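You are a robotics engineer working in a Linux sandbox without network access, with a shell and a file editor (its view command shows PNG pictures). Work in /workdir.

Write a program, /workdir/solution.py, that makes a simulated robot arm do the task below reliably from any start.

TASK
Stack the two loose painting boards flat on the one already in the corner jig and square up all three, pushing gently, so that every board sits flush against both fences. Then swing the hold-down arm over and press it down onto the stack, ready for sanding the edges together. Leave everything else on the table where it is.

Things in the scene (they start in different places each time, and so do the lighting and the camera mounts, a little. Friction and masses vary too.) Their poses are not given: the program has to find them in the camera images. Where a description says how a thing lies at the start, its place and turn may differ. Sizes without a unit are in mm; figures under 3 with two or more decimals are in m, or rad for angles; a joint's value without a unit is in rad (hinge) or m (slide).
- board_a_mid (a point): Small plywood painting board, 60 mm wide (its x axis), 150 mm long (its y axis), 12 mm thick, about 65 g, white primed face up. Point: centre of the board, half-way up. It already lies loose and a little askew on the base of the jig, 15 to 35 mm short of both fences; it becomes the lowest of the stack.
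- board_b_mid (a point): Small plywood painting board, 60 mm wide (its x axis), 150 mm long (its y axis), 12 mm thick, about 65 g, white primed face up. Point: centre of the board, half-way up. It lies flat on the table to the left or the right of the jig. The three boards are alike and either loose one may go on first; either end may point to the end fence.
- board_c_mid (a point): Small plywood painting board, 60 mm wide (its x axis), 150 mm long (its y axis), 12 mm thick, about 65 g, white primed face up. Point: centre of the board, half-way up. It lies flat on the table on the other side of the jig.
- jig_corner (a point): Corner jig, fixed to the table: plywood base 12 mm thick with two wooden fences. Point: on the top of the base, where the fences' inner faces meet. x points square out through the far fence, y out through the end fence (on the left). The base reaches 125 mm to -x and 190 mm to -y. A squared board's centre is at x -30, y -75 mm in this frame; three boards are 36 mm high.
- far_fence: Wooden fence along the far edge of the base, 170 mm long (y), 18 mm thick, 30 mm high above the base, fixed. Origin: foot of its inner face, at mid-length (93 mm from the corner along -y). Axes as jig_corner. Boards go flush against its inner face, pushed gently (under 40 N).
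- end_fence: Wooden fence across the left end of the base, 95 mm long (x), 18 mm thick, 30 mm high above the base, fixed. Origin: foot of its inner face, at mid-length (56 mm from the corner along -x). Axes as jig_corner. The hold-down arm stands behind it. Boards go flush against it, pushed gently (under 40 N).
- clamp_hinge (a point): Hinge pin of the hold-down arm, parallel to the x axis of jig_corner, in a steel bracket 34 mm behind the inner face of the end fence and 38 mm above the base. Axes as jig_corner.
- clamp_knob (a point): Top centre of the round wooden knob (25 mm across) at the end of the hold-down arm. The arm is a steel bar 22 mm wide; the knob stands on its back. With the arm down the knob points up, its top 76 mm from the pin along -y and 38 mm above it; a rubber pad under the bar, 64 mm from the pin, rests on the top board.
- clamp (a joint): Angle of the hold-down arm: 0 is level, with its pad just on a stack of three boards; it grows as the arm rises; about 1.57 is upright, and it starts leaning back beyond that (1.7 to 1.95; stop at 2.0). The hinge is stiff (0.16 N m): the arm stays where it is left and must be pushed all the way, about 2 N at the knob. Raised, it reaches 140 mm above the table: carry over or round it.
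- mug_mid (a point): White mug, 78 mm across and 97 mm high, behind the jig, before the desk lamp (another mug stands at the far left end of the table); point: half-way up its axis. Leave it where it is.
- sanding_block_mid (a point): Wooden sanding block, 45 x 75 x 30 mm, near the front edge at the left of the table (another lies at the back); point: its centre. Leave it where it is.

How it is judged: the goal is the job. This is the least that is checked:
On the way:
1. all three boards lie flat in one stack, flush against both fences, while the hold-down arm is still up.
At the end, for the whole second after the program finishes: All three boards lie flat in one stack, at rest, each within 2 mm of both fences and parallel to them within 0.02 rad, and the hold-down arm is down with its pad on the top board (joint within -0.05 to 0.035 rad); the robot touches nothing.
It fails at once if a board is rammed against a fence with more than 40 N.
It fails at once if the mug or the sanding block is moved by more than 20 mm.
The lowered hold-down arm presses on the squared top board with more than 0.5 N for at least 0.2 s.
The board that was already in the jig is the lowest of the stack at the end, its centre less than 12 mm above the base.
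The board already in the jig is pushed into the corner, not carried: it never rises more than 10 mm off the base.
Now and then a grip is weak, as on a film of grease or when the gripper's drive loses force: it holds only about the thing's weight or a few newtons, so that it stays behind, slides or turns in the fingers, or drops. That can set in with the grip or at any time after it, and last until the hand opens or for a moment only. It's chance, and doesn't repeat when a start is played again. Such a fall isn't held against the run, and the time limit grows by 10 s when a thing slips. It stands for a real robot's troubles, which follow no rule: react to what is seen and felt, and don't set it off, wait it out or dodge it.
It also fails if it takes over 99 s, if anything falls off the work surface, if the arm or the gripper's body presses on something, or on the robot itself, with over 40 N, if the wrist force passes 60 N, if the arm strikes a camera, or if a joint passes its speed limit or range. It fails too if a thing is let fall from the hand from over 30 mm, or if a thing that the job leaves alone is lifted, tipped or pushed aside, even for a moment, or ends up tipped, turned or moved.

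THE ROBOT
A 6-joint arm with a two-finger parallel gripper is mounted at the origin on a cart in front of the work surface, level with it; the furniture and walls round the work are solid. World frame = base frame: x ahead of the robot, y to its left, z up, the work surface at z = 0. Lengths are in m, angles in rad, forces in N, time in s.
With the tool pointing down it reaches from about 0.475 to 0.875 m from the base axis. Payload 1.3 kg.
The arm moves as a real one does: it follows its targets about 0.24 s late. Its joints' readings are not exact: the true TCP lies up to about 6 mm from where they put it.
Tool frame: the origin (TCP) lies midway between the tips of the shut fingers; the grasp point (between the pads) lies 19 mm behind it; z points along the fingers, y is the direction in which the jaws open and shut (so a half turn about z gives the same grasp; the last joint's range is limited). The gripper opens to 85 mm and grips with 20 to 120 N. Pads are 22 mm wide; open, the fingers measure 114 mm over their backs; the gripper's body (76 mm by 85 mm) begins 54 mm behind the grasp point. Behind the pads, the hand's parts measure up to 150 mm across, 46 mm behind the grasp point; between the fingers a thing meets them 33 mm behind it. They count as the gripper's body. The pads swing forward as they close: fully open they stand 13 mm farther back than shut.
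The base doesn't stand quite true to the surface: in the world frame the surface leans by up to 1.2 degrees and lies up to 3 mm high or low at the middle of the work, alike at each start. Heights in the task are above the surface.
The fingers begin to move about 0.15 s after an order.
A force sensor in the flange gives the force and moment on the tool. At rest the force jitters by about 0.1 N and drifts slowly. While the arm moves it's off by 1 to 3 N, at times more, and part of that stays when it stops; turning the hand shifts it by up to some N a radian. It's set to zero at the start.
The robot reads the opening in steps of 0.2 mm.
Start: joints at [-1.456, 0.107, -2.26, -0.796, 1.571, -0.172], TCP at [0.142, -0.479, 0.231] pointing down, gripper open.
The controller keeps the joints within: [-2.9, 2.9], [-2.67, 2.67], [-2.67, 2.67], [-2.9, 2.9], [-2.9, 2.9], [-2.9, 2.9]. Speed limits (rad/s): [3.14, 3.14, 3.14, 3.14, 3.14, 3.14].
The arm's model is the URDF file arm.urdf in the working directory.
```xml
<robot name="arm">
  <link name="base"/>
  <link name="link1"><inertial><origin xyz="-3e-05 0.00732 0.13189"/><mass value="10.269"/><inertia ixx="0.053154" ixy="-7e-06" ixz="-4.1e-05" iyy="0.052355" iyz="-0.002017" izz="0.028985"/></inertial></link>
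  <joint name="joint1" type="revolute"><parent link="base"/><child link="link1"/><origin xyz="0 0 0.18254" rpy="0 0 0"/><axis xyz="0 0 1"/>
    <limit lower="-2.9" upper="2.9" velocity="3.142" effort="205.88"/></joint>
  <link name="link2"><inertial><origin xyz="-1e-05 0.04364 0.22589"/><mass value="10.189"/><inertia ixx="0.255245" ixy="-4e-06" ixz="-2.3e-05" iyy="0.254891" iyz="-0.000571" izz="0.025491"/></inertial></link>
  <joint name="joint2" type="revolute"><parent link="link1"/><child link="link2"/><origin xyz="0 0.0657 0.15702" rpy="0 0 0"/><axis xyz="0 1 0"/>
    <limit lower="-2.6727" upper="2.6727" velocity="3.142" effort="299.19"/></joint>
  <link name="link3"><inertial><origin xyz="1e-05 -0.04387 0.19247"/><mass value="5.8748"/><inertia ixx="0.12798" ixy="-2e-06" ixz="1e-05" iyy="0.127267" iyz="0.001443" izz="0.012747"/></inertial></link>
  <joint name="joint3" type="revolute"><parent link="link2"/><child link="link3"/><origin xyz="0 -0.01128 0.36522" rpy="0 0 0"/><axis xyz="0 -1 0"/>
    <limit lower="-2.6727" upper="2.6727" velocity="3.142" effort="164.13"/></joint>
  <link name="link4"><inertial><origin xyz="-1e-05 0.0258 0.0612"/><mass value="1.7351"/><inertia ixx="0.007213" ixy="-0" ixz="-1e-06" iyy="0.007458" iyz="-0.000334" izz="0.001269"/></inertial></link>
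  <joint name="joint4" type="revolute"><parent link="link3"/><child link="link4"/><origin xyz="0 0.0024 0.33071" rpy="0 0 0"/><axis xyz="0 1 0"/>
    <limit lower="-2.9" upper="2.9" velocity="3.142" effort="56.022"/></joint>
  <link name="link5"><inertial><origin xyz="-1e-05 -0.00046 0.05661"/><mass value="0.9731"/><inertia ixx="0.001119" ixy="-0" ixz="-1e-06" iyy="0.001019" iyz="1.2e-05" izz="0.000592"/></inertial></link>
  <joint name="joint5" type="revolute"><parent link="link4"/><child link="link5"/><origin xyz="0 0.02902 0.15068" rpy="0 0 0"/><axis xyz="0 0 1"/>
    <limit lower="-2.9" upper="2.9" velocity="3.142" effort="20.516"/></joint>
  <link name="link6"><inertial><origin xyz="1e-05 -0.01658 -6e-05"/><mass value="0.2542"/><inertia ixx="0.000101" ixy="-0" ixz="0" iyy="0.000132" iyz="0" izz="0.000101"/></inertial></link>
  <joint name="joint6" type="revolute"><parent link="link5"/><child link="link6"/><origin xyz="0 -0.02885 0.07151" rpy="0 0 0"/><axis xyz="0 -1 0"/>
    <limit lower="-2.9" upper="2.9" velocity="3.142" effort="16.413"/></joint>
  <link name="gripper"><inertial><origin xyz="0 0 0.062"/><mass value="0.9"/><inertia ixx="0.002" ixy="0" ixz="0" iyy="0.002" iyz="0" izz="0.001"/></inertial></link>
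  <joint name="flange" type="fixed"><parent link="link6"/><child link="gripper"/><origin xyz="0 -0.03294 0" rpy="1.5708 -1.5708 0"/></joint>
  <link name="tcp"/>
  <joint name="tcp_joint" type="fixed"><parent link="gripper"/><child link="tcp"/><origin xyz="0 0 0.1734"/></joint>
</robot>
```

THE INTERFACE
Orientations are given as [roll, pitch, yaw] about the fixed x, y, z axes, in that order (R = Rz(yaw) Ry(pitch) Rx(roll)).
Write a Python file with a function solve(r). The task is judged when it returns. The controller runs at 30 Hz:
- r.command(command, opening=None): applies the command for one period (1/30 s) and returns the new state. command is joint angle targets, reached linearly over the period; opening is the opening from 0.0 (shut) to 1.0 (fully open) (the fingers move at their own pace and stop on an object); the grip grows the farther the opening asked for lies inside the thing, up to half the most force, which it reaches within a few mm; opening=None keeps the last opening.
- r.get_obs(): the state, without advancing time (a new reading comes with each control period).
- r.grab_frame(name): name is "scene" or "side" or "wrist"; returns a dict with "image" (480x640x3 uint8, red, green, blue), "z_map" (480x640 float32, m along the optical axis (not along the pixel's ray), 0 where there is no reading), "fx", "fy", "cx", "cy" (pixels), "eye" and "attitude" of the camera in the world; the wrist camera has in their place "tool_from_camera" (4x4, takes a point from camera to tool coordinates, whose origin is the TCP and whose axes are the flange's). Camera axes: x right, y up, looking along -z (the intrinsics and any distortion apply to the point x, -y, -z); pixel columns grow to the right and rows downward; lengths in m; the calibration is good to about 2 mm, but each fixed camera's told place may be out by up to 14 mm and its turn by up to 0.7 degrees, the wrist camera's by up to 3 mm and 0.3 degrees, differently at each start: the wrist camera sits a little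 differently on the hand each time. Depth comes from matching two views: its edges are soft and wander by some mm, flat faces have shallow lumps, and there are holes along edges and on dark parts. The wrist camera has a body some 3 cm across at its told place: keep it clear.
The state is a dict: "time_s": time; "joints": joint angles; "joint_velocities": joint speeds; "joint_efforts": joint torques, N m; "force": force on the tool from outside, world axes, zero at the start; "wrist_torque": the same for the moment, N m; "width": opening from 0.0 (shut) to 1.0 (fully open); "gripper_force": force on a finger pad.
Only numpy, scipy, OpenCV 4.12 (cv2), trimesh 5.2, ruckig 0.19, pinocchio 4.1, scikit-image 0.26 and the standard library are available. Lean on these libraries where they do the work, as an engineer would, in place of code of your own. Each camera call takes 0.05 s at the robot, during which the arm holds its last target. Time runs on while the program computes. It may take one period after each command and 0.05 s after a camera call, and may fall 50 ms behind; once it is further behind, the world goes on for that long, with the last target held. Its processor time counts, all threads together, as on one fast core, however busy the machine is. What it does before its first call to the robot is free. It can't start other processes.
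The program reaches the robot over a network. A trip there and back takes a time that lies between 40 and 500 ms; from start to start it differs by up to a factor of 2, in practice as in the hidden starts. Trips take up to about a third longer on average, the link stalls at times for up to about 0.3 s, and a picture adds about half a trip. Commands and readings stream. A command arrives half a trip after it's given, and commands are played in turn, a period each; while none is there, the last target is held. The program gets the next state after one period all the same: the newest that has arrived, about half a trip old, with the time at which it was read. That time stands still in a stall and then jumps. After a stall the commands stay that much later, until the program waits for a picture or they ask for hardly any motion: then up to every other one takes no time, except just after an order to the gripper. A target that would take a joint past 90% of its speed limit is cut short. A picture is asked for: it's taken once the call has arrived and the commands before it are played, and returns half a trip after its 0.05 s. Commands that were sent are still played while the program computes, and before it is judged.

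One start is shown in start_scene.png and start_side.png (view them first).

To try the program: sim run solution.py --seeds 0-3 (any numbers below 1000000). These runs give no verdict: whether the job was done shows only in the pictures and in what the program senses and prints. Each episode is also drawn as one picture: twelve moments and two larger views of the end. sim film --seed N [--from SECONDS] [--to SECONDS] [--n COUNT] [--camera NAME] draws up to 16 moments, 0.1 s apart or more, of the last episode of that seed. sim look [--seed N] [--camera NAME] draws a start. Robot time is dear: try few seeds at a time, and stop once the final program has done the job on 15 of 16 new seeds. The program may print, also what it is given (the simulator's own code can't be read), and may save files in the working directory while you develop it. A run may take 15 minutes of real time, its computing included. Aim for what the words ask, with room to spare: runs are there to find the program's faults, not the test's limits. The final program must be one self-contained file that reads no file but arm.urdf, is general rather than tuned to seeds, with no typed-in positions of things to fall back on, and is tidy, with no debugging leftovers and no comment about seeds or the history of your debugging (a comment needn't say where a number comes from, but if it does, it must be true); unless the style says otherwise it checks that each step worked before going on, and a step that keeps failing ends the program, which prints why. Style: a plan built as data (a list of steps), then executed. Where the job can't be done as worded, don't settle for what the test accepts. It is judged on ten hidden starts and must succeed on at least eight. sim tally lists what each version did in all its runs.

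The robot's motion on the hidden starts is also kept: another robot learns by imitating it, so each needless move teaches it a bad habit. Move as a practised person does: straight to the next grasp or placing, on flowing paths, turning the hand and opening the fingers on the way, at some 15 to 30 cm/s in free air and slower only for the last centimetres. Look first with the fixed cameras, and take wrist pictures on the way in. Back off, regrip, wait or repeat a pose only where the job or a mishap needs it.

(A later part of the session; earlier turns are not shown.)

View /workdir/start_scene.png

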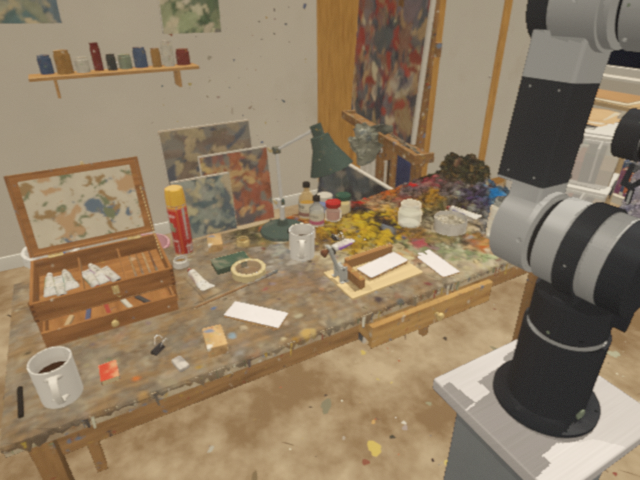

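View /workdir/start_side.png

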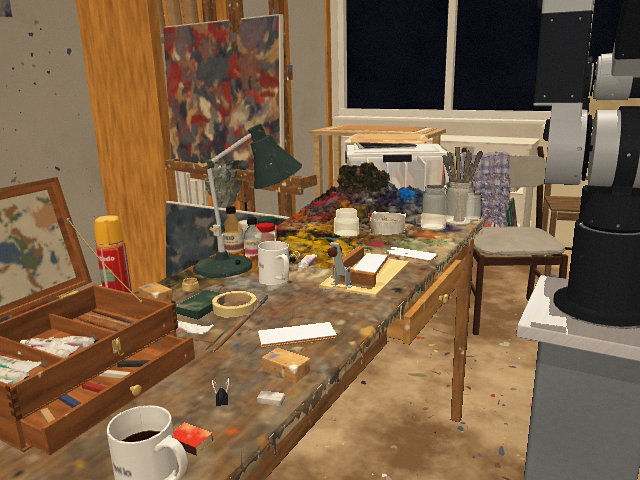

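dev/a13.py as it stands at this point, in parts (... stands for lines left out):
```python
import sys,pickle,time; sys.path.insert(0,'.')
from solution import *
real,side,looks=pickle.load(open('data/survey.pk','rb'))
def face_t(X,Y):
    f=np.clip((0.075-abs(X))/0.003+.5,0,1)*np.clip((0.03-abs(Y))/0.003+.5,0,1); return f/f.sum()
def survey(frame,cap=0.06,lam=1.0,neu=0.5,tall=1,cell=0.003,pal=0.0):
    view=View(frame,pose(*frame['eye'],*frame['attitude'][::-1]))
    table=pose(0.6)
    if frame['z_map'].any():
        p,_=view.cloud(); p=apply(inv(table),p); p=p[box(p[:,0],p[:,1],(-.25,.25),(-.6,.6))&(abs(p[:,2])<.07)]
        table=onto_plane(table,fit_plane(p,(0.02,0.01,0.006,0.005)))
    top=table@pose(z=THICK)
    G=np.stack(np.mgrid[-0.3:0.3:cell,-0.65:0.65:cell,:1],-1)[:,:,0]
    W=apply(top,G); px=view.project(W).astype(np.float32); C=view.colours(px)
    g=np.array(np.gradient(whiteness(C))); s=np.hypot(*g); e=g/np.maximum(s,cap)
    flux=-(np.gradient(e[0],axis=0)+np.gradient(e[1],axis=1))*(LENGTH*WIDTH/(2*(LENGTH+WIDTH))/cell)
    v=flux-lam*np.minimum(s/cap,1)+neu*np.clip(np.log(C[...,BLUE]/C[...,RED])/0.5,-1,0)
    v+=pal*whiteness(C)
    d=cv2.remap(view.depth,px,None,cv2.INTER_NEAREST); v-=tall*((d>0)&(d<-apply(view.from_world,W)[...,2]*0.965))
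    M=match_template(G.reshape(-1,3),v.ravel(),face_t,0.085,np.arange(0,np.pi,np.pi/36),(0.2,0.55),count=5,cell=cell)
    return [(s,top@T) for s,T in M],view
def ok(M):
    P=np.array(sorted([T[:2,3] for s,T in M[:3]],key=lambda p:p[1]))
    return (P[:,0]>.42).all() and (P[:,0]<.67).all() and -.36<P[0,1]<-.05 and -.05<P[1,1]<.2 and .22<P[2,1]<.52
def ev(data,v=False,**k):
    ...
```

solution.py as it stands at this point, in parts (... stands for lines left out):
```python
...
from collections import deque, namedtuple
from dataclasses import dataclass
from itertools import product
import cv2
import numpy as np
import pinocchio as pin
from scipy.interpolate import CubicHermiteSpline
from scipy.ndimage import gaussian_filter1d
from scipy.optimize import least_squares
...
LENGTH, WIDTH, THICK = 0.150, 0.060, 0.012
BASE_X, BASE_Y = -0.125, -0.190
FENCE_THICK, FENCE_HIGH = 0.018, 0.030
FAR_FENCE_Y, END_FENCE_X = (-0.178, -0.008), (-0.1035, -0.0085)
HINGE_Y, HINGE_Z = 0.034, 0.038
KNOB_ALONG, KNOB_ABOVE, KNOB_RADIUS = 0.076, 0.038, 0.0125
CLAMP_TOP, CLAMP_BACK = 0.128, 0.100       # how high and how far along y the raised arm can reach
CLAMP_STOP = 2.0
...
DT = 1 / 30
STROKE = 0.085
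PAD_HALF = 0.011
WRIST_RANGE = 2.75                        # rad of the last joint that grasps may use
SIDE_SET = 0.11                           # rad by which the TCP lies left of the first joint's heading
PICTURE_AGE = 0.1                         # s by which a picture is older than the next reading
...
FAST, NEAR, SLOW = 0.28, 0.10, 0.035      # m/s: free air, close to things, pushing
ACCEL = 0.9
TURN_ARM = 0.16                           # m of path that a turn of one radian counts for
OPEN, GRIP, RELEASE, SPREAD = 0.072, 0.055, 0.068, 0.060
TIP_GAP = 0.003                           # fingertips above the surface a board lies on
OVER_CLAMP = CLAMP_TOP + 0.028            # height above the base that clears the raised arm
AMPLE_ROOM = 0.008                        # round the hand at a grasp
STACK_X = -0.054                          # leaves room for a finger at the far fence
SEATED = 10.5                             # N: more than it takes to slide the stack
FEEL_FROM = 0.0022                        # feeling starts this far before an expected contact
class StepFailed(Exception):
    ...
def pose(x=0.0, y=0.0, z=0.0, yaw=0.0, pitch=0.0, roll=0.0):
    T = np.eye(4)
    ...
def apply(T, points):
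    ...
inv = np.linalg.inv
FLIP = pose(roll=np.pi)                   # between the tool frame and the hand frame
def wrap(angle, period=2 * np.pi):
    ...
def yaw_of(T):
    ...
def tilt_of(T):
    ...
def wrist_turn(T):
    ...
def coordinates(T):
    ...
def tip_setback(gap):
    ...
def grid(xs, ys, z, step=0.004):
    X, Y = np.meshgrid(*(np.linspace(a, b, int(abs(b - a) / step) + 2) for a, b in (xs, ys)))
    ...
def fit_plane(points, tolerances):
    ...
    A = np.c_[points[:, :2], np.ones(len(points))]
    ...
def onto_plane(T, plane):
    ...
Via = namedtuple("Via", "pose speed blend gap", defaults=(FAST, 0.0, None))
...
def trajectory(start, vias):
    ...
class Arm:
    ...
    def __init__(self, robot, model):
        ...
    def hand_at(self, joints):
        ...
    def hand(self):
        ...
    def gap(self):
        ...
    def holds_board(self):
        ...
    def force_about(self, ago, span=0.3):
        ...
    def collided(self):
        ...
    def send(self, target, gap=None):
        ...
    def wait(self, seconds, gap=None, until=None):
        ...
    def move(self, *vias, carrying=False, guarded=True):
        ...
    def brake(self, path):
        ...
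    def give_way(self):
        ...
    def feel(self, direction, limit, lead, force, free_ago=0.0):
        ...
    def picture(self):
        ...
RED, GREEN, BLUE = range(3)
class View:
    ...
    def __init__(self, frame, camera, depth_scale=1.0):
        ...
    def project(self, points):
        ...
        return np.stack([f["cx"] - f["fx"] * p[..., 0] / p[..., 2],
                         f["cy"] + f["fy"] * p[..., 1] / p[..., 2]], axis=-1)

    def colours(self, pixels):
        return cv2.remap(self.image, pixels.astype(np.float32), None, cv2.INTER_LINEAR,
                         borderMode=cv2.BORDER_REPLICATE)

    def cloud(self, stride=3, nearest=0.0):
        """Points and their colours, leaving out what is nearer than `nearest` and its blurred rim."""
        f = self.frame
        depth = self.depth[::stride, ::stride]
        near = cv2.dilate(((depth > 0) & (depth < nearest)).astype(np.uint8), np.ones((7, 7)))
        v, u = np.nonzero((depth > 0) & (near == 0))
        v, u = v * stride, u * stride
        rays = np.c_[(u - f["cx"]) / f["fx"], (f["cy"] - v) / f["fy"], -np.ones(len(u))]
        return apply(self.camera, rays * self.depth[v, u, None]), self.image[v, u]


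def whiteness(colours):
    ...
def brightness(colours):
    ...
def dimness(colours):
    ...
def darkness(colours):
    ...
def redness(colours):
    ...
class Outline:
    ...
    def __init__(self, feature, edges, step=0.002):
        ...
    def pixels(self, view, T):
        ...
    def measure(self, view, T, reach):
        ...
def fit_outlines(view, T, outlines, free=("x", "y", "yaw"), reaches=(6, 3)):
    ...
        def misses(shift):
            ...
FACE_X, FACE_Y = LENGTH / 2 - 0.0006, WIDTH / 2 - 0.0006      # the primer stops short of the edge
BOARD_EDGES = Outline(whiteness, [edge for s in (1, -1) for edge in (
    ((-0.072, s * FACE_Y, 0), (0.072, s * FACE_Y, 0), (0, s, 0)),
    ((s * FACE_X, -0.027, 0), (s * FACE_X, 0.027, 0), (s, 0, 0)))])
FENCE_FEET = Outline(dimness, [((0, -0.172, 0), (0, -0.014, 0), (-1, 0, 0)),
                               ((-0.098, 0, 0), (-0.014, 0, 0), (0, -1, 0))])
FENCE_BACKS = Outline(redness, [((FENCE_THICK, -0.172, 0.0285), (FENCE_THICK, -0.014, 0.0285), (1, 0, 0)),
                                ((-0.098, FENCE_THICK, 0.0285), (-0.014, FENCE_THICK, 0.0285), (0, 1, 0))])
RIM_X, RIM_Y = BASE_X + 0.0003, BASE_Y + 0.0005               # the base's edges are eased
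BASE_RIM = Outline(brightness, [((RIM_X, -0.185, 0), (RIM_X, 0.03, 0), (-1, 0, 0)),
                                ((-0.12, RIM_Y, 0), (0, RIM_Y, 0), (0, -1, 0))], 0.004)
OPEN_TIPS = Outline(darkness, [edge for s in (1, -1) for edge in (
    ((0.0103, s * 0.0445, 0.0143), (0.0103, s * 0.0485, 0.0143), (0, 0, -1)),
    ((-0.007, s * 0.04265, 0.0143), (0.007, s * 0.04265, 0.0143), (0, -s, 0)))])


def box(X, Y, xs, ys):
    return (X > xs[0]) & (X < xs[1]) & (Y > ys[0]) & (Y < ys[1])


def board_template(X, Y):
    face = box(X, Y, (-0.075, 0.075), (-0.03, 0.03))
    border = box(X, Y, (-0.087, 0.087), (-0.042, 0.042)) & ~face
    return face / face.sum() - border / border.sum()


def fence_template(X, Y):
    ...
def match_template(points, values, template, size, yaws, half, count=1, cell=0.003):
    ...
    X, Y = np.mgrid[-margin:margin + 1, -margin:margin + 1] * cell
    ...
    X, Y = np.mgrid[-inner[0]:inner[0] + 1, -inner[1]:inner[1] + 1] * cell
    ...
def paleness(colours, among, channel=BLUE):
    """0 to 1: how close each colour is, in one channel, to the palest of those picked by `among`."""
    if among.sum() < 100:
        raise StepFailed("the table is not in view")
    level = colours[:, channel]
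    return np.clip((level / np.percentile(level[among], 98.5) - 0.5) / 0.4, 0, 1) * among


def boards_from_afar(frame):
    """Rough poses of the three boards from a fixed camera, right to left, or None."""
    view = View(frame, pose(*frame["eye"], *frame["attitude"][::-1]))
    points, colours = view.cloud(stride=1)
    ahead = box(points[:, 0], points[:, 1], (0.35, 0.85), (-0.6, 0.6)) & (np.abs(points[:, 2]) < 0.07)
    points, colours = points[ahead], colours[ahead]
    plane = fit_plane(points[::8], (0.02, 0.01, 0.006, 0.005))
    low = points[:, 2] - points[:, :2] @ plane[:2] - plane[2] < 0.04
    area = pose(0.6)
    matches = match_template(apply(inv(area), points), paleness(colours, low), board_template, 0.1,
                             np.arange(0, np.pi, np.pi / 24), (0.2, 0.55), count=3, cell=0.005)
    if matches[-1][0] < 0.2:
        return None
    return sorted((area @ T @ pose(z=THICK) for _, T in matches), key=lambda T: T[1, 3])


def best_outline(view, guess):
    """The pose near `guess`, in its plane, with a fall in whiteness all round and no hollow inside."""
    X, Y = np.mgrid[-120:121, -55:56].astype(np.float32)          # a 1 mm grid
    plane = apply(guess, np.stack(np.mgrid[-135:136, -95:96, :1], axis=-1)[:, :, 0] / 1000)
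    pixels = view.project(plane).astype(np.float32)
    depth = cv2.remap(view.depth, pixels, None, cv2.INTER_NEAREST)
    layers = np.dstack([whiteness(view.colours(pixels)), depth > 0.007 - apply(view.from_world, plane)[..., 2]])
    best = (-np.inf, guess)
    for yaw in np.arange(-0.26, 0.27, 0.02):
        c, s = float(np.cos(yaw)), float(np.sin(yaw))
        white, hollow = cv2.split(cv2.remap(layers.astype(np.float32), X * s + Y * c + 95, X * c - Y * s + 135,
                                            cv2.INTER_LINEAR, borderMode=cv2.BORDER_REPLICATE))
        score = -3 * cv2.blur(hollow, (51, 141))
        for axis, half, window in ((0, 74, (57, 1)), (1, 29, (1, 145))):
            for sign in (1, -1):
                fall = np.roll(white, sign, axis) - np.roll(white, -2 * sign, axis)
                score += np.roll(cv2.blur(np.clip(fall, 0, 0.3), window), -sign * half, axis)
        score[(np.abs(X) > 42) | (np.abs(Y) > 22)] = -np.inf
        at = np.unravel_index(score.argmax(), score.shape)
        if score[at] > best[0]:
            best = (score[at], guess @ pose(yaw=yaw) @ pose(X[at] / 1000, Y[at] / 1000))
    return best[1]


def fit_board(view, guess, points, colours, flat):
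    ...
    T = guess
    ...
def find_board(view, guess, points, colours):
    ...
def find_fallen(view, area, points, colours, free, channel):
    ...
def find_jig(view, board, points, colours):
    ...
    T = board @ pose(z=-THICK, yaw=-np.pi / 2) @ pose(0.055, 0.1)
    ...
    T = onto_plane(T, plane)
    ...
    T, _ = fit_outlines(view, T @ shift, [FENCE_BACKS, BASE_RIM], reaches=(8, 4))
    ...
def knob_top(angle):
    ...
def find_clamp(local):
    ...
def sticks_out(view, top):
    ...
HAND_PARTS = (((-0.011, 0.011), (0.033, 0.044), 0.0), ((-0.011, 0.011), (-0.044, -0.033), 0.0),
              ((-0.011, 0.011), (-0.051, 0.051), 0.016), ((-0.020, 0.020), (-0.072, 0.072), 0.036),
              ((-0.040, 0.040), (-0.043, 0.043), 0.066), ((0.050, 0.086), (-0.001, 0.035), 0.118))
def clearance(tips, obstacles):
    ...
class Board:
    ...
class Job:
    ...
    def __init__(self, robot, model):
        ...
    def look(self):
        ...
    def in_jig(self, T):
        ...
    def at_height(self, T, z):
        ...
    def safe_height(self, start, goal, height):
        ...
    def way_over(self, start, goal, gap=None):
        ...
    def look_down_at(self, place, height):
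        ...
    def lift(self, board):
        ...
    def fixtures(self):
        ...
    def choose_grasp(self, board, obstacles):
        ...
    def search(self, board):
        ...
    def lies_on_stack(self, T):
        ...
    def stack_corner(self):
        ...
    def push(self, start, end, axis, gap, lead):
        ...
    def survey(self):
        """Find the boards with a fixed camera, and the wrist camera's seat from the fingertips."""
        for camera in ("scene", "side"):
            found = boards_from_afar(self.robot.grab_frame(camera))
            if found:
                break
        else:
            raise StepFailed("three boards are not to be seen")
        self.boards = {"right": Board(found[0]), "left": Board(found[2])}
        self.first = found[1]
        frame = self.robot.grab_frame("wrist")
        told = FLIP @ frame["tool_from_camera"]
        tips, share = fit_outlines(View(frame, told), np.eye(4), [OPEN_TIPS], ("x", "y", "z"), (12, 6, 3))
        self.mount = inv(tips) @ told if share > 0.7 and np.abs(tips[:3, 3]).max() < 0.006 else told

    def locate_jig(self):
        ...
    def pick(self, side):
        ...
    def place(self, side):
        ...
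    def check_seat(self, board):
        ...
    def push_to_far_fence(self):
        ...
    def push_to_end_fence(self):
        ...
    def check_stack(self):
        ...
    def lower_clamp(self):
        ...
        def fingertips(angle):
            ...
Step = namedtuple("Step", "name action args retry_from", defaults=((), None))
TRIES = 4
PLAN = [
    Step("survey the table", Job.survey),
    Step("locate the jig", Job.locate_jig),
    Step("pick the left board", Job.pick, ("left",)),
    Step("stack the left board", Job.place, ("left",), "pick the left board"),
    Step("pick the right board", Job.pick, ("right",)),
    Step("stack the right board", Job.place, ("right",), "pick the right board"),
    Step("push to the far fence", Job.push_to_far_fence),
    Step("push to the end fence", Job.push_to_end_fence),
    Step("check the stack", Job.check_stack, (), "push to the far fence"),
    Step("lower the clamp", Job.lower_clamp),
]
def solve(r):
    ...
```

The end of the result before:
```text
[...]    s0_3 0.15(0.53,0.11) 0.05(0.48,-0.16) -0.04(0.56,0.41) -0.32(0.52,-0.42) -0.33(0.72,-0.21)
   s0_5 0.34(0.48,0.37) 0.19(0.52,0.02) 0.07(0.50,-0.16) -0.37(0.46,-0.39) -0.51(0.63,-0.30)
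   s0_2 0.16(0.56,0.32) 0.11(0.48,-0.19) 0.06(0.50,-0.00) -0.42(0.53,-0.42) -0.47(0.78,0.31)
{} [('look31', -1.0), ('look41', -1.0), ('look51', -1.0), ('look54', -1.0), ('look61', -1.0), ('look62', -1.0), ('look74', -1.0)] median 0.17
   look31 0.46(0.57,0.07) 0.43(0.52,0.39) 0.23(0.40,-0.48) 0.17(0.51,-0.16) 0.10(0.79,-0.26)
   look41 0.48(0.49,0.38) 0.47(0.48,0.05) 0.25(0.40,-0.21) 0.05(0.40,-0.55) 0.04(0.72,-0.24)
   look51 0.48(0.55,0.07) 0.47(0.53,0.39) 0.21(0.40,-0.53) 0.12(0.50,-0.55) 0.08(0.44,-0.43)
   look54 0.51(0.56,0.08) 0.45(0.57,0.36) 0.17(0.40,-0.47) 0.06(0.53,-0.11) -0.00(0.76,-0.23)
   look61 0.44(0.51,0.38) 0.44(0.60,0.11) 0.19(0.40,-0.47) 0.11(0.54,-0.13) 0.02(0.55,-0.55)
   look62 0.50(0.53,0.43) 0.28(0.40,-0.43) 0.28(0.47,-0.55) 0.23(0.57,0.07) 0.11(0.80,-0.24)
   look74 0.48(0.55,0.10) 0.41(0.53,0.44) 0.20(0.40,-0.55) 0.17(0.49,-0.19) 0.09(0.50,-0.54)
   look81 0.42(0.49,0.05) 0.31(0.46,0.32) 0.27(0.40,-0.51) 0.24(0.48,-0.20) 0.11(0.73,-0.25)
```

```bash
cd /workdir && cat > dev/a12b.py <<'E'
import sys,pickle; sys.path.insert(0,'.')
import numpy as np,cv2
real,side,looks=pickle.load(open('data/survey.pk','rb'))
ref=real[3][1]; sift=cv2.SIFT_create(1500); bf=cv2.BFMatcher()
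def feats(im):
    m=np.zeros((480,640),np.uint8); m[190:420,20:470]=255
    return sift.detectAndCompute(cv2.cvtColor(im,cv2.COLOR_RGB2GRAY),m)
k0,d0=feats(ref['image'])
def H(im):
    k,d=feats(im); g=[a for a,b in bf.knnMatch(d,d0,k=2) if a.distance<.75*b.distance]
    return cv2.estimateAffinePartial2D(np.float32([k[a.queryIdx].pt for a in g]),np.float32([k0[a.trainIdx].pt for a in g]),ransacReprojThreshold=2.5)[0]
Z=np.array([cv2.warpAffine(f['z_map'],H(f['image']),(640,480),flags=cv2.INTER_NEAREST) for _,f in real]); Z[Z==0]=np.nan
Z=np.nan_to_num(np.nanmedian(Z,0)); ok=(Z>0)&(ref['z_map']>0); ok[:250]=0; Z*=np.median(ref['z_map'][ok]/Z[ok])
looks=[(n,dict(ref,z_map=Z.astype(np.float32),image=cv2.warpAffine(f['image'],H(f['image']),(640,480),flags=cv2.INTER_CUBIC))) for n,f in looks]
pickle.dump((real,side,looks),open('data/survey.pk','wb'))
E
python dev/a12b.py 2>/dev/null; sed -i 's/(P\[:,0\]<.67).all()/(P[:,0]<.625).all()/' dev/a13.py; cat > dev/a14.py <<'E'
import sys; sys.path.insert(0,'dev')
from a13 import *
R=ev(real+looks,True); D=dict(real+looks); ims=[]
for m,n,M in R[:16]:
    f=D[n]; v=View(f,pose(*f['eye'],*f['attitude'][::-1])); im=cv2.resize(f['image'][...,::-1],None,fx=2,fy=2)
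    for i,(s,T) in enumerate(M[:4]):
        p=v.project(apply(T,[(x*.085,y*.04,0) for x,y in((1,1),(1,-1),(-1,-1),(-1,1))]))*2
        cv2.polylines(im,[p.astype(np.int32)],True,(0,0,255) if i<3 else (255,0,0))
    im=im[380:620,540:980].copy(); cv2.putText(im,f'{n} {m:.2f}',(5,230),0,.6,(255,255,255),2); ims.append(im)
cv2.imwrite('pics/many.png',np.vstack([np.hstack(ims[i:i+4]) for i in range(0,16,4)]))
pickle.dump([n for m,n,M in R[:36]],open('data/hard.pk','wb'))
E
python dev/a14.py; nproc
```

View /workdir/pics/many.png

```text
{} [('507_049', -1.0), ('look111', -1.0), ('look51', 0.0), ('look115', 0.09), ('look124', 0.12), ('look62', 0.16), ('758_995', 0.17)] median 0.53
   507_049 0.40(0.57,0.10) 0.36(0.50,0.44) -0.17(0.65,-0.34) -0.24(0.75,-0.24) -0.25(0.51,-0.11)
   look111 0.54(0.49,0.33) 0.46(0.56,-0.00) 0.12(0.73,0.17) -0.03(0.64,-0.32) -0.15(0.43,-0.23)
   look51 0.47(0.55,0.08) 0.46(0.52,0.40) -0.09(0.54,-0.15) -0.09(0.64,-0.32) -0.30(0.73,-0.25)
   look115 0.43(0.51,0.08) 0.42(0.49,0.45) -0.06(0.51,-0.19) -0.15(0.64,-0.32) -0.24(0.74,-0.24)
   look124 0.37(0.52,0.36) 0.26(0.58,0.06) -0.01(0.50,-0.17) -0.14(0.73,0.21) -0.21(0.64,-0.31)
   look62 0.46(0.51,0.41) 0.25(0.54,0.07) -0.06(0.51,-0.15) -0.23(0.64,-0.33) -0.26(0.73,-0.24)
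   758_995 0.56(0.51,0.13) 0.50(0.52,0.42) -0.09(0.55,-0.08) -0.25(0.46,-0.13) -0.27(0.64,-0.32)
   825_981 0.45(0.48,0.37) 0.44(0.51,0.07) 0.04(0.50,-0.16) -0.16(0.64,-0.33) -0.34(0.64,-0.44)
4
```

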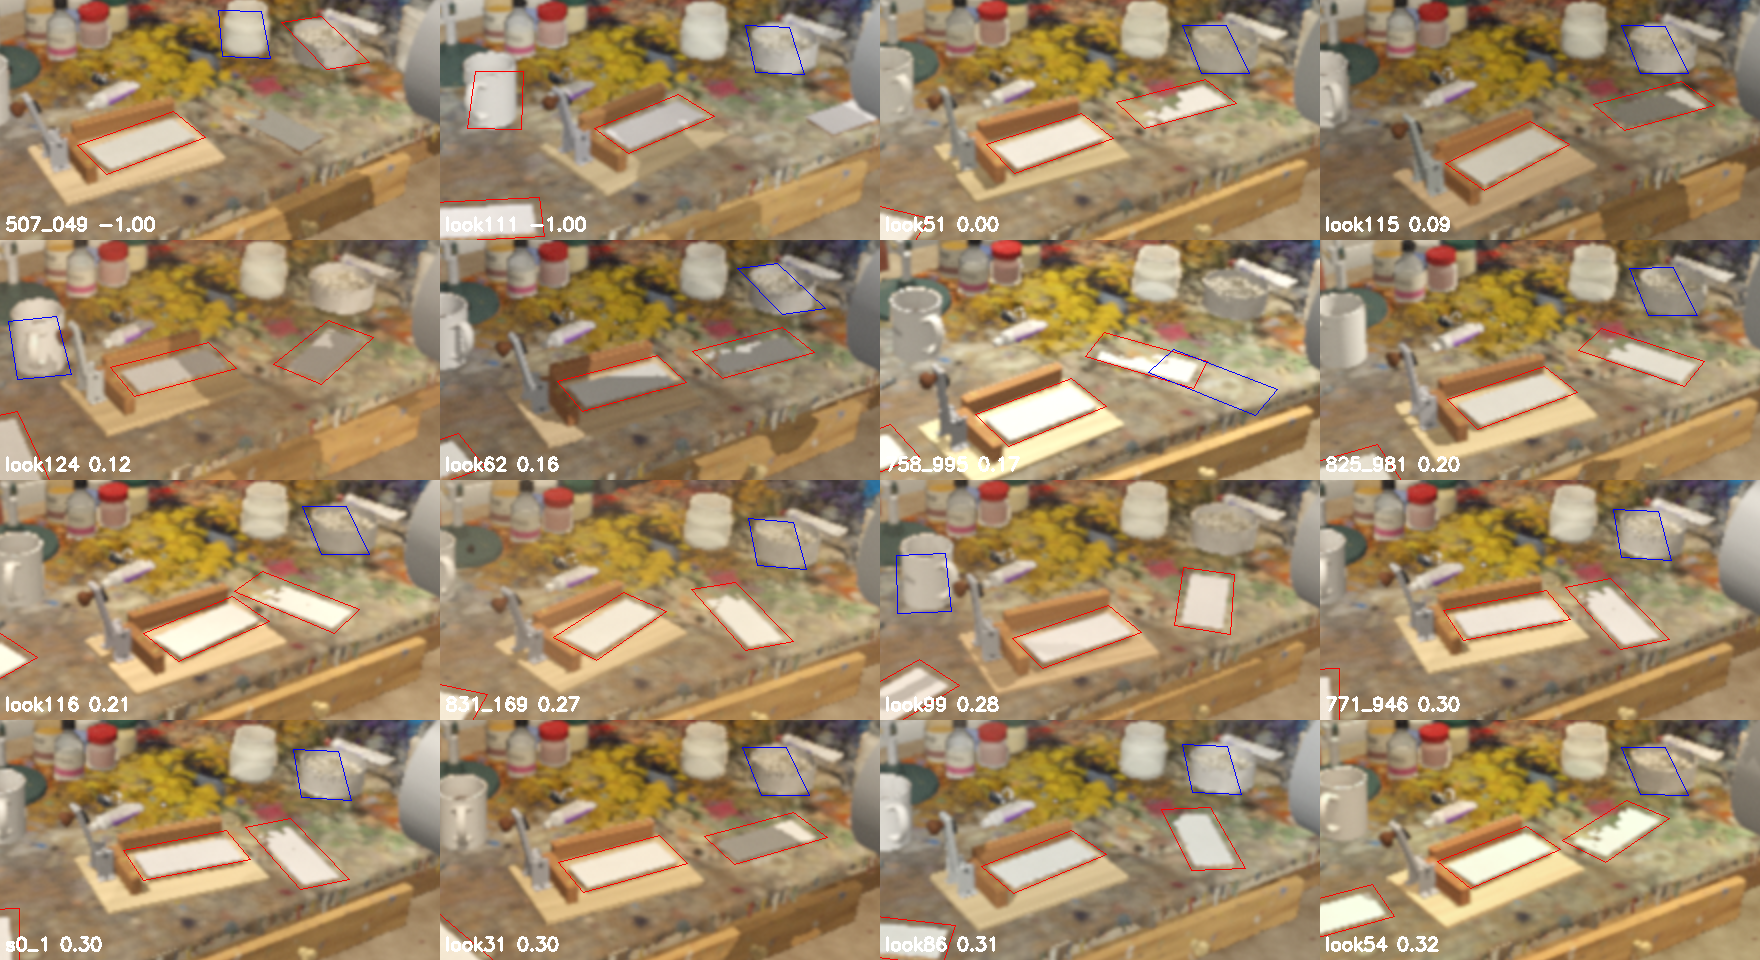

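```bash
cd /workdir && python - <<'E'
s=open('dev/a13.py').read()
s=s.replace("pal=0.0):","pal=0.0,k=0,h0=0.025):").replace("np.gradient(whiteness(C))","np.gradient(whiteness(C)+k*np.log(C[...,BLUE]/C[...,RED]))")
s=s.replace("v-=tall*((d>0)&(d<-apply(view.from_world,W)[...,2]*0.965))","h=view.camera[2,3]*(1+d/apply(view.from_world,W)[...,2]); v-=tall*(d>0)*np.clip((h-h0)/0.01+.5,0,1)")
open('dev/a13.py','w').write(s)
E
cat > dev/a15.py <<'E'
import sys; sys.path.insert(0,'dev')
from a13 import *
from multiprocessing import Pool
cv2.setNumThreads(1)
H=pickle.load(open('data/hard.pk','rb')); data=[d for d in real+looks if d[0] in H[:20] and d[0]!='look111']
def f(k): ev(data,**k)
with Pool(4) as p: p.map(f,eval(sys.argv[1]),1)
E
OMP_NUM_THREADS=1 python dev/a15.py "[dict(h0=h,tall=t) for h in (.025,.02,.015) for t in (1,2)]+[dict(h0=.02,k=k,cap=c) for k in (0,1,2) for c in (.03,.06,.1)]+[dict(h0=.02,lam=l,neu=n) for l in (.5,1,1.5) for n in (.25,.5,1)]" | sed 's/look/L/g'
```

```text
{'h0': 0.025, 'tall': 2} [('507_049', -1.0), ('L51', 0.0), ('L115', 0.09), ('L62', 0.16), ('758_995', 0.17), ('825_981', 0.2), ('L124', 0.2)] median 0.30
{'h0': 0.015, 'tall': 1} [('L51', 0.1), ('507_049', 0.14), ('758_995', 0.17), ('L124', 0.17), ('L115', 0.18), ('825_981', 0.22), ('L62', 0.25)] median 0.39
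{'h0': 0.02, 'k': 0, 'cap': 0.1} [('507_049', -1.0), ('L51', 0.02), ('L115', 0.05), ('L62', 0.08), ('L124', 0.08), ('758_995', 0.17), ('825_981', 0.2)] median 0.29
{'h0': 0.02, 'k': 2, 'cap': 0.03} [('507_049', 0.04), ('L51', 0.1), ('758_995', 0.11), ('L116', 0.17), ('825_981', 0.18), ('L124', 0.26), ('L115', 0.27)] median 0.35
{'h0': 0.02, 'lam': 0.5, 'neu': 0.5} [('507_049', -1.0), ('L115', 0.08), ('L124', 0.11), ('L51', 0.13), ('L62', 0.16), ('758_995', 0.22), ('825_981', 0.22)] median 0.30
{'h0': 0.02, 'lam': 1, 'neu': 1} [('507_049', -1.0), ('L51', 0.0), ('L115', 0.09), ('L124', 0.11), ('L62', 0.2), ('758_995', 0.2), ('825_981', 0.21)] median 0.35
{'h0': 0.02, 'tall': 1} [('507_049', -1.0), ('L51', 0.01), ('L115', 0.09), ('L124', 0.15), ('758_995', 0.17), ('L62', 0.17), ('825_981', 0.2)] median 0.30
{'h0': 0.02, 'k': 0, 'cap': 0.06} [('507_049', -1.0), ('L51', 0.01), ('L115', 0.09), ('L124', 0.15), ('758_995', 0.17), ('L62', 0.17), ('825_981', 0.2)] median 0.30
{'h0': 0.02, 'k': 1, 'cap': 0.1} [('507_049', -1.0), ('L51', -1.0), ('758_995', 0.01), ('L62', 0.13), ('L115', 0.13), ('825_981', 0.14), ('L116', 0.15)] median 0.28
{'h0': 0.02, 'lam': 0.5, 'neu': 0.25} [('507_049', -1.0), ('L115', 0.09), ('L124', 0.13), ('L51', 0.14), ('L62', 0.15), ('758_995', 0.2), ('825_981', 0.21)] median 0.28
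{'h0': 0.02, 'lam': 1, 'neu': 0.5} [('507_049', -1.0), ('L51', 0.01), ('L115', 0.09), ('L124', 0.15), ('758_995', 0.17), ('L62', 0.17), ('825_981', 0.2)] median 0.30
{'h0': 0.02, 'lam': 1.5, 'neu': 0.25} [('L51', -1.0), ('507_049', 0.05), ('758_995', 0.1), ('L115', 0.11), ('L62', 0.15), ('L116', 0.16), ('825_981', 0.18)] median 0.21
{'h0': 0.02, 'tall': 2} [('507_049', -1.0), ('L51', 0.02), ('L115', 0.1), ('758_995', 0.17), ('L62', 0.18), ('825_981', 0.2), ('L124', 0.21)] median 0.31
{'h0': 0.015, 'tall': 2} [('507_049', 0.14), ('758_995', 0.17), ('L51', 0.19), ('825_981', 0.24), ('L115', 0.28), ('L62', 0.29), ('L124', 0.3)] median 0.40
{'h0': 0.02, 'k': 1, 'cap': 0.03} [('507_049', 0.03), ('L51', 0.07), ('758_995', 0.1), ('L116', 0.18), ('825_981', 0.18), ('L115', 0.26), ('L124', 0.27)] median 0.33
{'h0': 0.02, 'k': 2, 'cap': 0.1} [('L51', -1.0), ('507_049', 0.02), ('758_995', 0.02), ('825_981', 0.11), ('L116', 0.12), ('L62', 0.16), ('L115', 0.17)] median 0.27
{'h0': 0.02, 'lam': 1, 'neu': 0.25} [('507_049', 0.01), ('L51', 0.02), ('L115', 0.1), ('758_995', 0.15), ('L62', 0.16), ('L124', 0.17), ('825_981', 0.19)] median 0.27
{'h0': 0.02, 'lam': 1.5, 'neu': 0.5} [('L51', -1.0), ('507_049', 0.02), ('L115', 0.11), ('758_995', 0.11), ('L62', 0.16), ('L116', 0.18), ('825_981', 0.18)] median 0.27
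{'h0': 0.025, 'tall': 1} [('507_049', -1.0), ('L51', 0.0), ('L115', 0.09), ('L124', 0.13), ('L62', 0.16), ('758_995', 0.17), ('825_981', 0.2)] median 0.29
{'h0': 0.02, 'k': 0, 'cap': 0.03} [('507_049', 0.04), ('L51', 0.04), ('758_995', 0.17), ('L115', 0.17), ('825_981', 0.21), ('L116', 0.24), ('L124', 0.24)] median 0.33
{'h0': 0.02, 'k': 1, 'cap': 0.06} [('L51', 0.0), ('507_049', 0.02), ('758_995', 0.03), ('L116', 0.15), ('825_981', 0.15), ('L115', 0.18), ('L124', 0.22)] median 0.29
{'h0': 0.02, 'k': 2, 'cap': 0.06} [('L51', 0.02), ('507_049', 0.03), ('758_995', 0.06), ('L116', 0.12), ('825_981', 0.14), ('L115', 0.21), ('L124', 0.23)] median 0.27
{'h0': 0.02, 'lam': 0.5, 'neu': 1} [('507_049', -1.0), ('L124', 0.07), ('L115', 0.08), ('L51', 0.12), ('L62', 0.16), ('825_981', 0.24), ('758_995', 0.25)] median 0.36
{'h0': 0.02, 'lam': 1.5, 'neu': 1} [('507_049', -1.0), ('L51', -1.0), ('L115', 0.1), ('L124', 0.15), ('758_995', 0.15), ('L62', 0.19), ('825_981', 0.19)] median 0.32
```

```bash
cd /workdir && cat > dev/a16.py <<'E'
import sys; sys.path.insert(0,'dev')
from a13 import *
for n,f in real+side:
    M,view=survey(f,h0=.017,tall=2,cap=.04); o=[]
    for s,T in sorted(M[:3],key=lambda m:m[1][1,3])+M[3:4]:
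        W=apply(T,grid((-.07,.07),(-.025,.025),0))[None]; px=view.project(W).astype(np.float32)
        d=cv2.remap(view.depth,px,None,cv2.INTER_NEAREST); h=view.camera[2,3]*(1+d/apply(view.from_world,W)[...,2])
        o.append(f'{s:5.2f} {np.percentile(h[d>0]*1000,(10,50,90)).round()} {np.mean(d==0):.2f} |')
    print(n,*o)
E
python dev/a16.py; OMP_NUM_THREADS=1 python dev/a15.py "[dict(h0=h,tall=2,cap=c,lam=l,neu=n) for h in (.015,.018) for c in (.025,.04) for l in (.7,1) for n in (.5,1)]" | sed 's/look/L/g'
```

```text
699_885  0.27 [-16. -12.  -9.] 0.00 |  0.40 [-4.  3.  7.] 0.01 |  0.37 [-9. -6. -3.] 0.02 | -0.33 [-8.  7. 15.] 0.00 |
502_092  0.20 [-17. -13.  -8.] 0.00 |  0.40 [-3.  2.  5.] 0.00 |  0.34 [-10.  -5.  -2.] 0.01 | -0.33 [-8.  6. 14.] 0.00 |
592_212  0.41 [-16. -13. -10.] 0.00 |  0.53 [-5.  2.  6.] 0.03 |  0.52 [-10.  -5.  -2.] 0.00 | -0.35 [-14.  -9.  -5.] 0.01 |
594_163  0.13 [-17. -10.  -5.] 0.00 |  0.43 [-0.  4.  7.] 0.01 |  0.36 [-11.  -8.  -3.] 0.01 | -0.40 [-26. -19.  -7.] 0.00 |
650_080  0.36 [-13. -10.  -7.] 0.01 |  0.44 [-1.  2.  6.] 0.00 |  0.40 [-11.  -7.  -3.] 0.01 | -0.40 [-8.  6. 16.] 0.00 |
771_946  0.17 [-14. -11.  -7.] 0.00 |  0.41 [-4.  3.  6.] 0.00 |  0.37 [-11.  -3.   2.] 0.00 | -0.31 [-5.  9. 15.] 0.01 |
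782_250  0.38 [-15. -11.  -5.] 0.00 |  0.36 [-3.  2. 11.] 0.00 |  0.39 [-8. -4. -0.] 0.00 | -0.36 [-6.  2. 11.] 0.02 |
859_018  0.35 [-17. -11.  -7.] 0.00 |  0.46 [-7. -3.  2.] 0.03 |  0.40 [-10.  -3.   1.] 0.00 | -0.35 [-8.  6. 12.] 0.01 |
503_229  0.38 [-18. -12.  -8.] 0.00 |  0.45 [-4.  1.  6.] 0.00 |  0.46 [-6. -1.  2.] 0.00 | -0.33 [-5.  6. 13.] 0.07 |
802_126  0.30 [-16. -12.  -7.] 0.00 |  0.36 [-6.  0.  5.] 0.01 |  0.29 [-9. -3.  1.] 0.01 | -0.45 [-5.  6. 15.] 0.03 |
831_169  0.09 [-15. -12.  -8.] 0.01 |  0.37 [-6.  1.  4.] 0.01 |  0.37 [-9. -4. -1.] 0.00 | -0.40 [-6.  8. 16.] 0.00 |
841_142  0.17 [-15. -12.  -7.] 0.00 |  0.39 [-3.  1.  4.] 0.00 |  0.36 [-12.  -7.  -3.] 0.01 | -0.42 [-18.  -9.   6.] 0.01 |
666_105  0.23 [-20. -13.  -7.] 0.00 |  0.39 [-2.  2.  5.] 0.01 |  0.37 [-9. -3.  0.] 0.01 | -0.40 [-8.  5. 15.] 0.00 |
911_030  0.47 [-17. -12.  -7.] 0.01 |  0.53 [-6.  1.  4.] 0.00 |  0.51 [-8. -3.  1.] 0.00 | -0.34 [-6.  7. 14.] 0.02 |
578_041  0.32 [-16. -12.  -8.] 0.00 |  0.38 [-5.  4.  8.] 0.01 |  0.33 [-9. -5. -2.] 0.00 | -0.33 [-8.  7. 13.] 0.03 |
709_899  0.40 [-19. -14.  -9.] 0.00 |  0.46 [-5.  2.  5.] 0.00 |  0.48 [-10.  -5.  -1.] 0.00 | -0.40 [-21. -17. -13.] 0.03 |
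692_126  0.39 [-14. -10.  -6.] 0.00 |  0.45 [-2.  4.  9.] 0.01 |  0.36 [-9. -5. -2.] 0.01 | -0.41 [-26. -19.  -7.] 0.00 |
551_101  0.41 [-14. -10.  -7.] 0.01 |  0.45 [-1.  4.  9.] 0.01 |  0.48 [-6. -2.  1.] 0.00 | -0.33 [-9.  5. 13.] 0.02 |
825_981 -0.01 [-15. -11.  -8.] 0.00 |  0.42 [-1.  6. 10.] 0.01 |  0.43 [-6. -2.  2.] 0.01 | -0.22 [-4.  6. 11.] 0.03 |
671_921  0.30 [-15. -10.  -7.] 0.00 |  0.40 [-5.  3. 10.] 0.02 |  0.35 [-8. -4. -1.] 0.00 | -0.36 [-4.  7. 14.] 0.00 |
625_041  0.32 [-16. -13.  -9.] 0.00 |  0.41 [-2.  2.  5.] 0.01 |  0.39 [-9. -1.  2.] 0.01 | -0.39 [-9.  5. 13.] 0.02 |
758_995 -0.13 [-16. -11.  -6.] 0.01 |  0.55 [0. 4. 8.] 0.01 |  0.48 [-6. -3. -0.] 0.00 | -0.30 [-14. -11.  -8.] 0.01 |
507_049 -0.29 [-12.  -8.  -5.] 0.01 |  0.38 [-3.  2.  7.] 0.00 |  0.34 [-8. -3.  2.] 0.01 | -0.47 [ 0. 11. 15.] 0.01 |
s0_0  0.20 [-17. -13.  -8.] 0.00 |  0.40 [-3.  2.  5.] 0.00 |  0.34 [-10.  -5.  -2.] 0.01 | -0.33 [-8.  6. 14.] 0.00 |
s0_1  0.17 [-14. -11.  -7.] 0.00 |  0.41 [-4.  3.  6.] 0.00 |  0.37 [-11.  -3.   2.] 0.00 | -0.31 [-5.  9. 15.] 0.01 |
s0_2  0.36 [-13. -10.  -7.] 0.01 |  0.44 [-1.  2.  6.] 0.00 |  0.40 [-11.  -7.  -3.] 0.01 | -0.40 [-8.  6. 16.] 0.00 |
s0_3  0.27 [-16. -12.  -9.] 0.00 |  0.40 [-4.  3.  7.] 0.01 |  0.37 [-9. -6. -3.] 0.02 | -0.33 [-8.  7. 15.] 0.00 |
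s0_4  0.13 [-17. -10.  -5.] 0.00 |  0.43 [-0.  4.  7.] 0.01 |  0.36 [-11.  -8.  -3.] 0.01 | -0.40 [-26. -19.  -7.] 0.00 |
s0_5  0.41 [-16. -13. -10.] 0.00 |  0.53 [-5.  2.  6.] 0.03 |  0.52 [-10.  -5.  -2.] 0.00 | -0.35 [-14.  -9.  -5.] 0.01 |
s0_0  0.10 [-18. -14. -10.] 0.00 | -0.15 [-13.  -2.   3.] 0.15 |  0.16 [-11.  -7.  -4.] 0.00 | -0.50 [-17.  -9.  10.] 0.01 |
s0_1 -0.11 [-24. -17. -12.] 0.02 |  0.04 [-8. -2.  8.] 0.01 |  0.16 [-12.  -6.  -2.] 0.01 | -0.30 [-15.   4.  14.] 0.04 |
s0_2  0.08 [-11.  -5.  -2.] 0.05 | -0.00 [-3.  1.  6.] 0.08 |  0.11 [-12.  -9.  -6.] 0.00 | -0.51 [-15.  -8.   2.] 0.05 |
s0_3  0.01 [-19. -14. -11.] 0.01 |  0.11 [-8.  1.  8.] 0.07 | -0.08 [-13. -10.  -6.] 0.00 | -0.48 [-23. -11.   9.] 0.03 |
s0_4 -0.19 [-17. -12.  -8.] 0.00 |  0.07 [-7. -2.  5.] 0.04 | -0.01 [-14.  -8.  -5.] 0.00 | -0.47 [-15.   2.  10.] 0.00 |
s0_5  0.06 [-19. -12.  -6.] 0.01 |  0.14 [-3.  3.  8.] 0.06 |  0.33 [-6. -3. -1.] 0.00 | -0.46 [-29. -24.  -4.] 0.06 |
{'h0': 0.015, 'tall': 2, 'cap': 0.025, 'lam': 0.7, 'neu': 1} [('507_049', 0.21), ('758_995', 0.21), ('825_981', 0.26), ('L51', 0.28), ('L124', 0.3), ('L115', 0.32), ('L99', 0.36)] median 0.46
{'h0': 0.015, 'tall': 2, 'cap': 0.04, 'lam': 1, 'neu': 0.5} [('758_995', 0.16), ('507_049', 0.18), ('L51', 0.21), ('825_981', 0.25), ('L99', 0.3), ('L115', 0.32), ('L62', 0.34)] median 0.43
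{'h0': 0.018, 'tall': 2, 'cap': 0.025, 'lam': 0.7, 'neu': 1} [('507_049', 0.02), ('L51', 0.14), ('L115', 0.19), ('758_995', 0.21), ('825_981', 0.22), ('L124', 0.28), ('L62', 0.3)] median 0.42
{'h0': 0.018, 'tall': 2, 'cap': 0.04, 'lam': 0.7, 'neu': 0.5} [('507_049', 0.06), ('L51', 0.14), ('L115', 0.16), ('758_995', 0.18), ('825_981', 0.21), ('L62', 0.24), ('L116', 0.28)] median 0.35
{'h0': 0.015, 'tall': 2, 'cap': 0.025, 'lam': 1, 'neu': 0.5} [('758_995', 0.17), ('507_049', 0.23), ('L51', 0.25), ('825_981', 0.27), ('L99', 0.31), ('L115', 0.37), ('L124', 0.4)] median 0.44
{'h0': 0.015, 'tall': 2, 'cap': 0.04, 'lam': 0.7, 'neu': 1} [('507_049', 0.2), ('758_995', 0.22), ('L51', 0.26), ('825_981', 0.27), ('L124', 0.27), ('L115', 0.29), ('L62', 0.35)] median 0.47
{'h0': 0.018, 'tall': 2, 'cap': 0.025, 'lam': 0.7, 'neu': 0.5} [('507_049', 0.08), ('L51', 0.15), ('758_995', 0.18), ('825_981', 0.2), ('L115', 0.2), ('L116', 0.28), ('L62', 0.28)] median 0.36
{'h0': 0.018, 'tall': 2, 'cap': 0.04, 'lam': 0.7, 'neu': 1} [('507_049', 0.0), ('L51', 0.12), ('L115', 0.16), ('758_995', 0.22), ('825_981', 0.22), ('L124', 0.25), ('L62', 0.25)] median 0.40
{'h0': 0.015, 'tall': 2, 'cap': 0.025, 'lam': 0.7, 'neu': 0.5} [('758_995', 0.18), ('507_049', 0.18), ('825_981', 0.24), ('L51', 0.29), ('L115', 0.33), ('L99', 0.33), ('L124', 0.34)] median 0.41
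{'h0': 0.015, 'tall': 2, 'cap': 0.04, 'lam': 1, 'neu': 1} [('758_995', 0.2), ('L51', 0.2), ('507_049', 0.24), ('825_981', 0.27), ('L124', 0.31), ('L115', 0.31), ('L99', 0.32)] median 0.50
{'h0': 0.018, 'tall': 2, 'cap': 0.025, 'lam': 1, 'neu': 1} [('507_049', 0.06), ('L51', 0.1), ('758_995', 0.2), ('L115', 0.24), ('825_981', 0.24), ('L124', 0.34), ('L99', 0.34)] median 0.44
{'h0': 0.018, 'tall': 2, 'cap': 0.04, 'lam': 1, 'neu': 1} [('507_049', 0.04), ('L51', 0.06), ('L115', 0.18), ('758_995', 0.2), ('825_981', 0.23), ('L124', 0.29), ('L62', 0.3)] median 0.42
{'h0': 0.015, 'tall': 2, 'cap': 0.025, 'lam': 1, 'neu': 1} [('758_995', 0.2), ('L51', 0.24), ('507_049', 0.26), ('825_981', 0.29), ('L99', 0.34), ('L124', 0.36), ('L115', 0.37)] median 0.52
{'h0': 0.015, 'tall': 2, 'cap': 0.04, 'lam': 0.7, 'neu': 0.5} [('507_049', 0.14), ('758_995', 0.18), ('825_981', 0.25), ('L51', 0.27), ('L115', 0.29), ('L124', 0.31), ('L62', 0.32)] median 0.41
{'h0': 0.018, 'tall': 2, 'cap': 0.025, 'lam': 1, 'neu': 0.5} [('L51', 0.11), ('507_049', 0.13), ('758_995', 0.17), ('825_981', 0.22), ('L115', 0.24), ('L116', 0.3), ('L99', 0.31)] median 0.39
{'h0': 0.018, 'tall': 2, 'cap': 0.04, 'lam': 1, 'neu': 0.5} [('L51', 0.07), ('507_049', 0.11), ('758_995', 0.16), ('L115', 0.19), ('825_981', 0.21), ('L116', 0.28), ('L62', 0.29)] median 0.38
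```

```bash
cd /workdir && python - <<'E'
s=open('solution.py').read()
a=s.index('def boards_from_afar'); b=s.index('def best_outline')
s=s[:a]+'''def boards_from_afar(frame, cell=0.003):
    """By what margin three boards stand out in a fixed camera's frame, and their rough poses, right to left.

    A board is an outline with the whiteness falling all round it, and is plain, grey and low inside.
    Only ratios of brightness count, so that one in shadow scores too.
    """
    view, area = View(frame, pose(*frame["eye"], *frame["attitude"][::-1])), pose(0.6)
    points = apply(inv(area), view.cloud()[0])
    table = box(points[:, 0], points[:, 1], (-0.25, 0.25), (-0.6, 0.6)) & (np.abs(points[:, 2]) < 0.07)
    area = onto_plane(area, fit_plane(points[table], (0.02, 0.01, 0.006, 0.005))) @ pose(z=THICK)
    local = np.stack(np.mgrid[-0.3:0.3:cell, -0.65:0.65:cell, :1], axis=-1)[:, :, 0]
    colours, ratio = view.at(apply(area, local))
    eye = view.camera[:3, 3]

    gradient = np.array(np.gradient(whiteness(colours)))
    gradient /= np.maximum(np.hypot(*gradient), 0.03)
    inflow = -np.gradient(gradient[0], cell, axis=0) - np.gradient(gradient[1], cell, axis=1)
    outline = inflow * LENGTH * WIDTH / (2 * (LENGTH + WIDTH))       # its mean on a face is that of the rim's fall
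    tinted = np.clip(2 * np.log(colours[..., RED] / colours[..., BLUE]), 0, 1)
    tall = np.clip((eye[2] * (1 - ratio) - 0.009) / 0.01, 0, 1) * (ratio > 0)
    score = outline - np.hypot(*gradient) - tinted - 2 * tall
    matches = match_template(local.reshape(-1, 3), score.ravel(), face_template, 0.085,
                             np.arange(0, np.pi, np.pi / 36), (0.2, 0.55), count=4, cell=cell)
    boards = [area @ T for _, T in matches[:3]]
    for T in boards:
        _, ratio = view.at(apply(T, grid((-0.06, 0.06), (-0.02, 0.02), 0))[None])
        T[:3, 3] = eye + (T[:3, 3] - eye) * (np.median(ratio) or 1)
    return matches[2][0] - matches[3][0], sorted(boards, key=lambda T: T[1, 3])


'''+s[b:]
def rep(o,n):
    global s
    assert s.count(o)==1,o
    s=s.replace(o,n)
rep('''def board_template(X, Y):''','''def face_template(X, Y):
    face = np.clip((0.0765 - np.abs(X)) / 0.003, 0, 1) * np.clip((0.0315 - np.abs(Y)) / 0.003, 0, 1)
    return face / face.sum()


def board_template(X, Y):''')
rep('''    def cloud(self, stride=3, nearest=0.0):
        """Points and their colours, leaving out what is nearer than `nearest` and its blurred rim."""
        f = self.frame
''','''    def at(self, points):
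        """For a grid of points: the colours seen there, and the depth read there over their own (0 if none)."""
        pixels = self.project(points).astype(np.float32)
        depth = cv2.remap(self.depth, pixels, None, cv2.INTER_NEAREST)
        return self.colours(pixels), depth / -apply(self.from_world, points)[..., 2]

    def cloud(self, stride=3, nearest=0.0):
        """Points and their colours, leaving out what is nearer than `nearest` and its blurred rim."""
        f = self.frame
''')
rep('''        for camera in ("scene", "side"):
            found = boards_from_afar(self.robot.grab_frame(camera))
            if found:
                break
        else:
            raise StepFailed("three boards are not to be seen")
''','''        sightings = [boards_from_afar(self.robot.grab_frame("scene"))]
        if sightings[0][0] < 0.12:
            sightings.append(boards_from_afar(self.robot.grab_frame("side")))
        margin, found = max(sightings, key=lambda sighting: sighting[0])
        if margin < 0.02:
            raise StepFailed("three boards do not stand out from the other things")
''')
open('solution.py','w').write(s)
E
awk 'length>120' solution.py; grep -n "stride\|count=\|cell=" solution.py
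cat > dev/a17.py <<'E'
import sys,pickle,time,glob,os; sys.path.insert(0,'.')
from solution import *
np.set_printoptions(precision=0,suppress=True,linewidth=170)
real,side,looks=pickle.load(open('data/survey.pk','rb'))
def ok(B):
    P=np.array([T[:2,3] for T in B])
    return (P[:,0]>.42).all() and (P[:,0]<.635).all() and -.36<P[0,1]<-.05 and -.05<P[1,1]<.2 and .22<P[2,1]<.52
for data in (real,side,looks):
    t=time.process_time(); R=[(n,*boards_from_afar(f)) for n,f in data]; t=(time.process_time()-t)/len(R)
    R.sort(key=lambda r:r[1]); print('%.2f s'%t,[(n,round(float(m),2)) for n,m,B in R[:8]],'bad',[(n,round(float(m),2),[T[:2,3]*1000 for T in B]) for n,m,B in R if not ok(B)])
m=pin.buildModelFromUrdf('arm.urdf')
class Rb:
    def get_obs(s): return dict(joints=np.zeros(6),force=np.zeros(3))
arm=Arm(Rb(),m)
for fn in sorted(glob.glob('data/r_*'),key=os.path.getmtime):
    log,fr,J=pickle.load(open(fn,'rb'))
    if J['jig'] is None: continue
    job=Job(Rb(),m); job.mount=J['mount']; _,B=boards_from_afar(fr[0][2]); job.first=B[1]; job.arm.move=lambda *a,**k:None; seen=set(); out=[]
    for s,n,f,o in fr[2:]:
        if s in seen: continue
        seen.add(s); job.arm.picture=lambda:(f,arm.hand_at(o['joints']-0.12*o['joint_velocities']))
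        try:
            if 'locate' in s: job.locate_jig(); G,T=B[1],job.jig@job.stack[0]
            elif 'pick' in s: G=B[0 if 'right' in s else 2]; v,P,C=job.look(); T=find_board(v,job.at_height(G,0),P,C)
            else: continue
            out.append(f'{(inv(T)@G)[:3,3]*1000} {wrap(yaw_of(T)-yaw_of(G),np.pi):.2f} |')
        except StepFailed as e: out.append(str(e))
    print(fn[7:14],*out)
E
python dev/a17.py
```

```text
320:    def cloud(self, stride=3, nearest=0.0):
323:        depth = self.depth[::stride, ::stride]
326:        v, u = v * stride, u * stride
438:def match_template(points, values, template, size, yaws, half, count=1, cell=0.003):
472:def boards_from_afar(frame, cell=0.003):
494:                             np.arange(0, np.pi, np.pi / 36), (0.2, 0.55), count=4, cell=cell)
559:                                     (0.15, 0.18), cell=0.004)
0.11 s [('758_995', 0.2), ('507_049', 0.26), ('825_981', 0.31), ('594_163', 0.63), ('s0_4', 0.63), ('831_169', 0.69), ('841_142', 0.73), ('771_946', 0.76)] bad []
0.08 s [('s0_4', 0.32), ('s0_1', 0.4), ('s0_3', 0.45), ('s0_0', 0.54), ('s0_2', 0.59), ('s0_5', 0.65)] bad []
0.09 s [('look51', 0.3), ('look99', 0.33), ('look124', 0.35), ('look115', 0.42), ('look111', 0.44), ('look37', 0.48), ('look62', 0.5), ('look60', 0.52)] bad [('look111', 0.44, [array([563.,  -7.]), array([771., 172.]), array([498., 328.])])]
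Traceback (most recent call last):
ValueError: not enough values to unpack (expected 2, got 0)

During handling of the above exception, another exception occurred:

Traceback (most recent call last):
  File "/workdir/dev/a17.py", line 24, in <module>
    elif 'pick' in s: G=B[0 if 'right' in s else 2]; v,P,C=job.look(); T=find_board(v,job.at_height(G,0),P,C)
                                                                                      ~~~~~~~~~~~~~^^^^^
  File "/workdir/solution.py", line 673, in at_height
    local = self.in_jig(T)
  File "/workdir/solution.py", line 669, in in_jig
    return inv(self.jig) @ T
           ~~~^^^^^^^^^^
numpy.linalg.LinAlgError: 0-dimensional array given. Array must be at least two-dimensional
```

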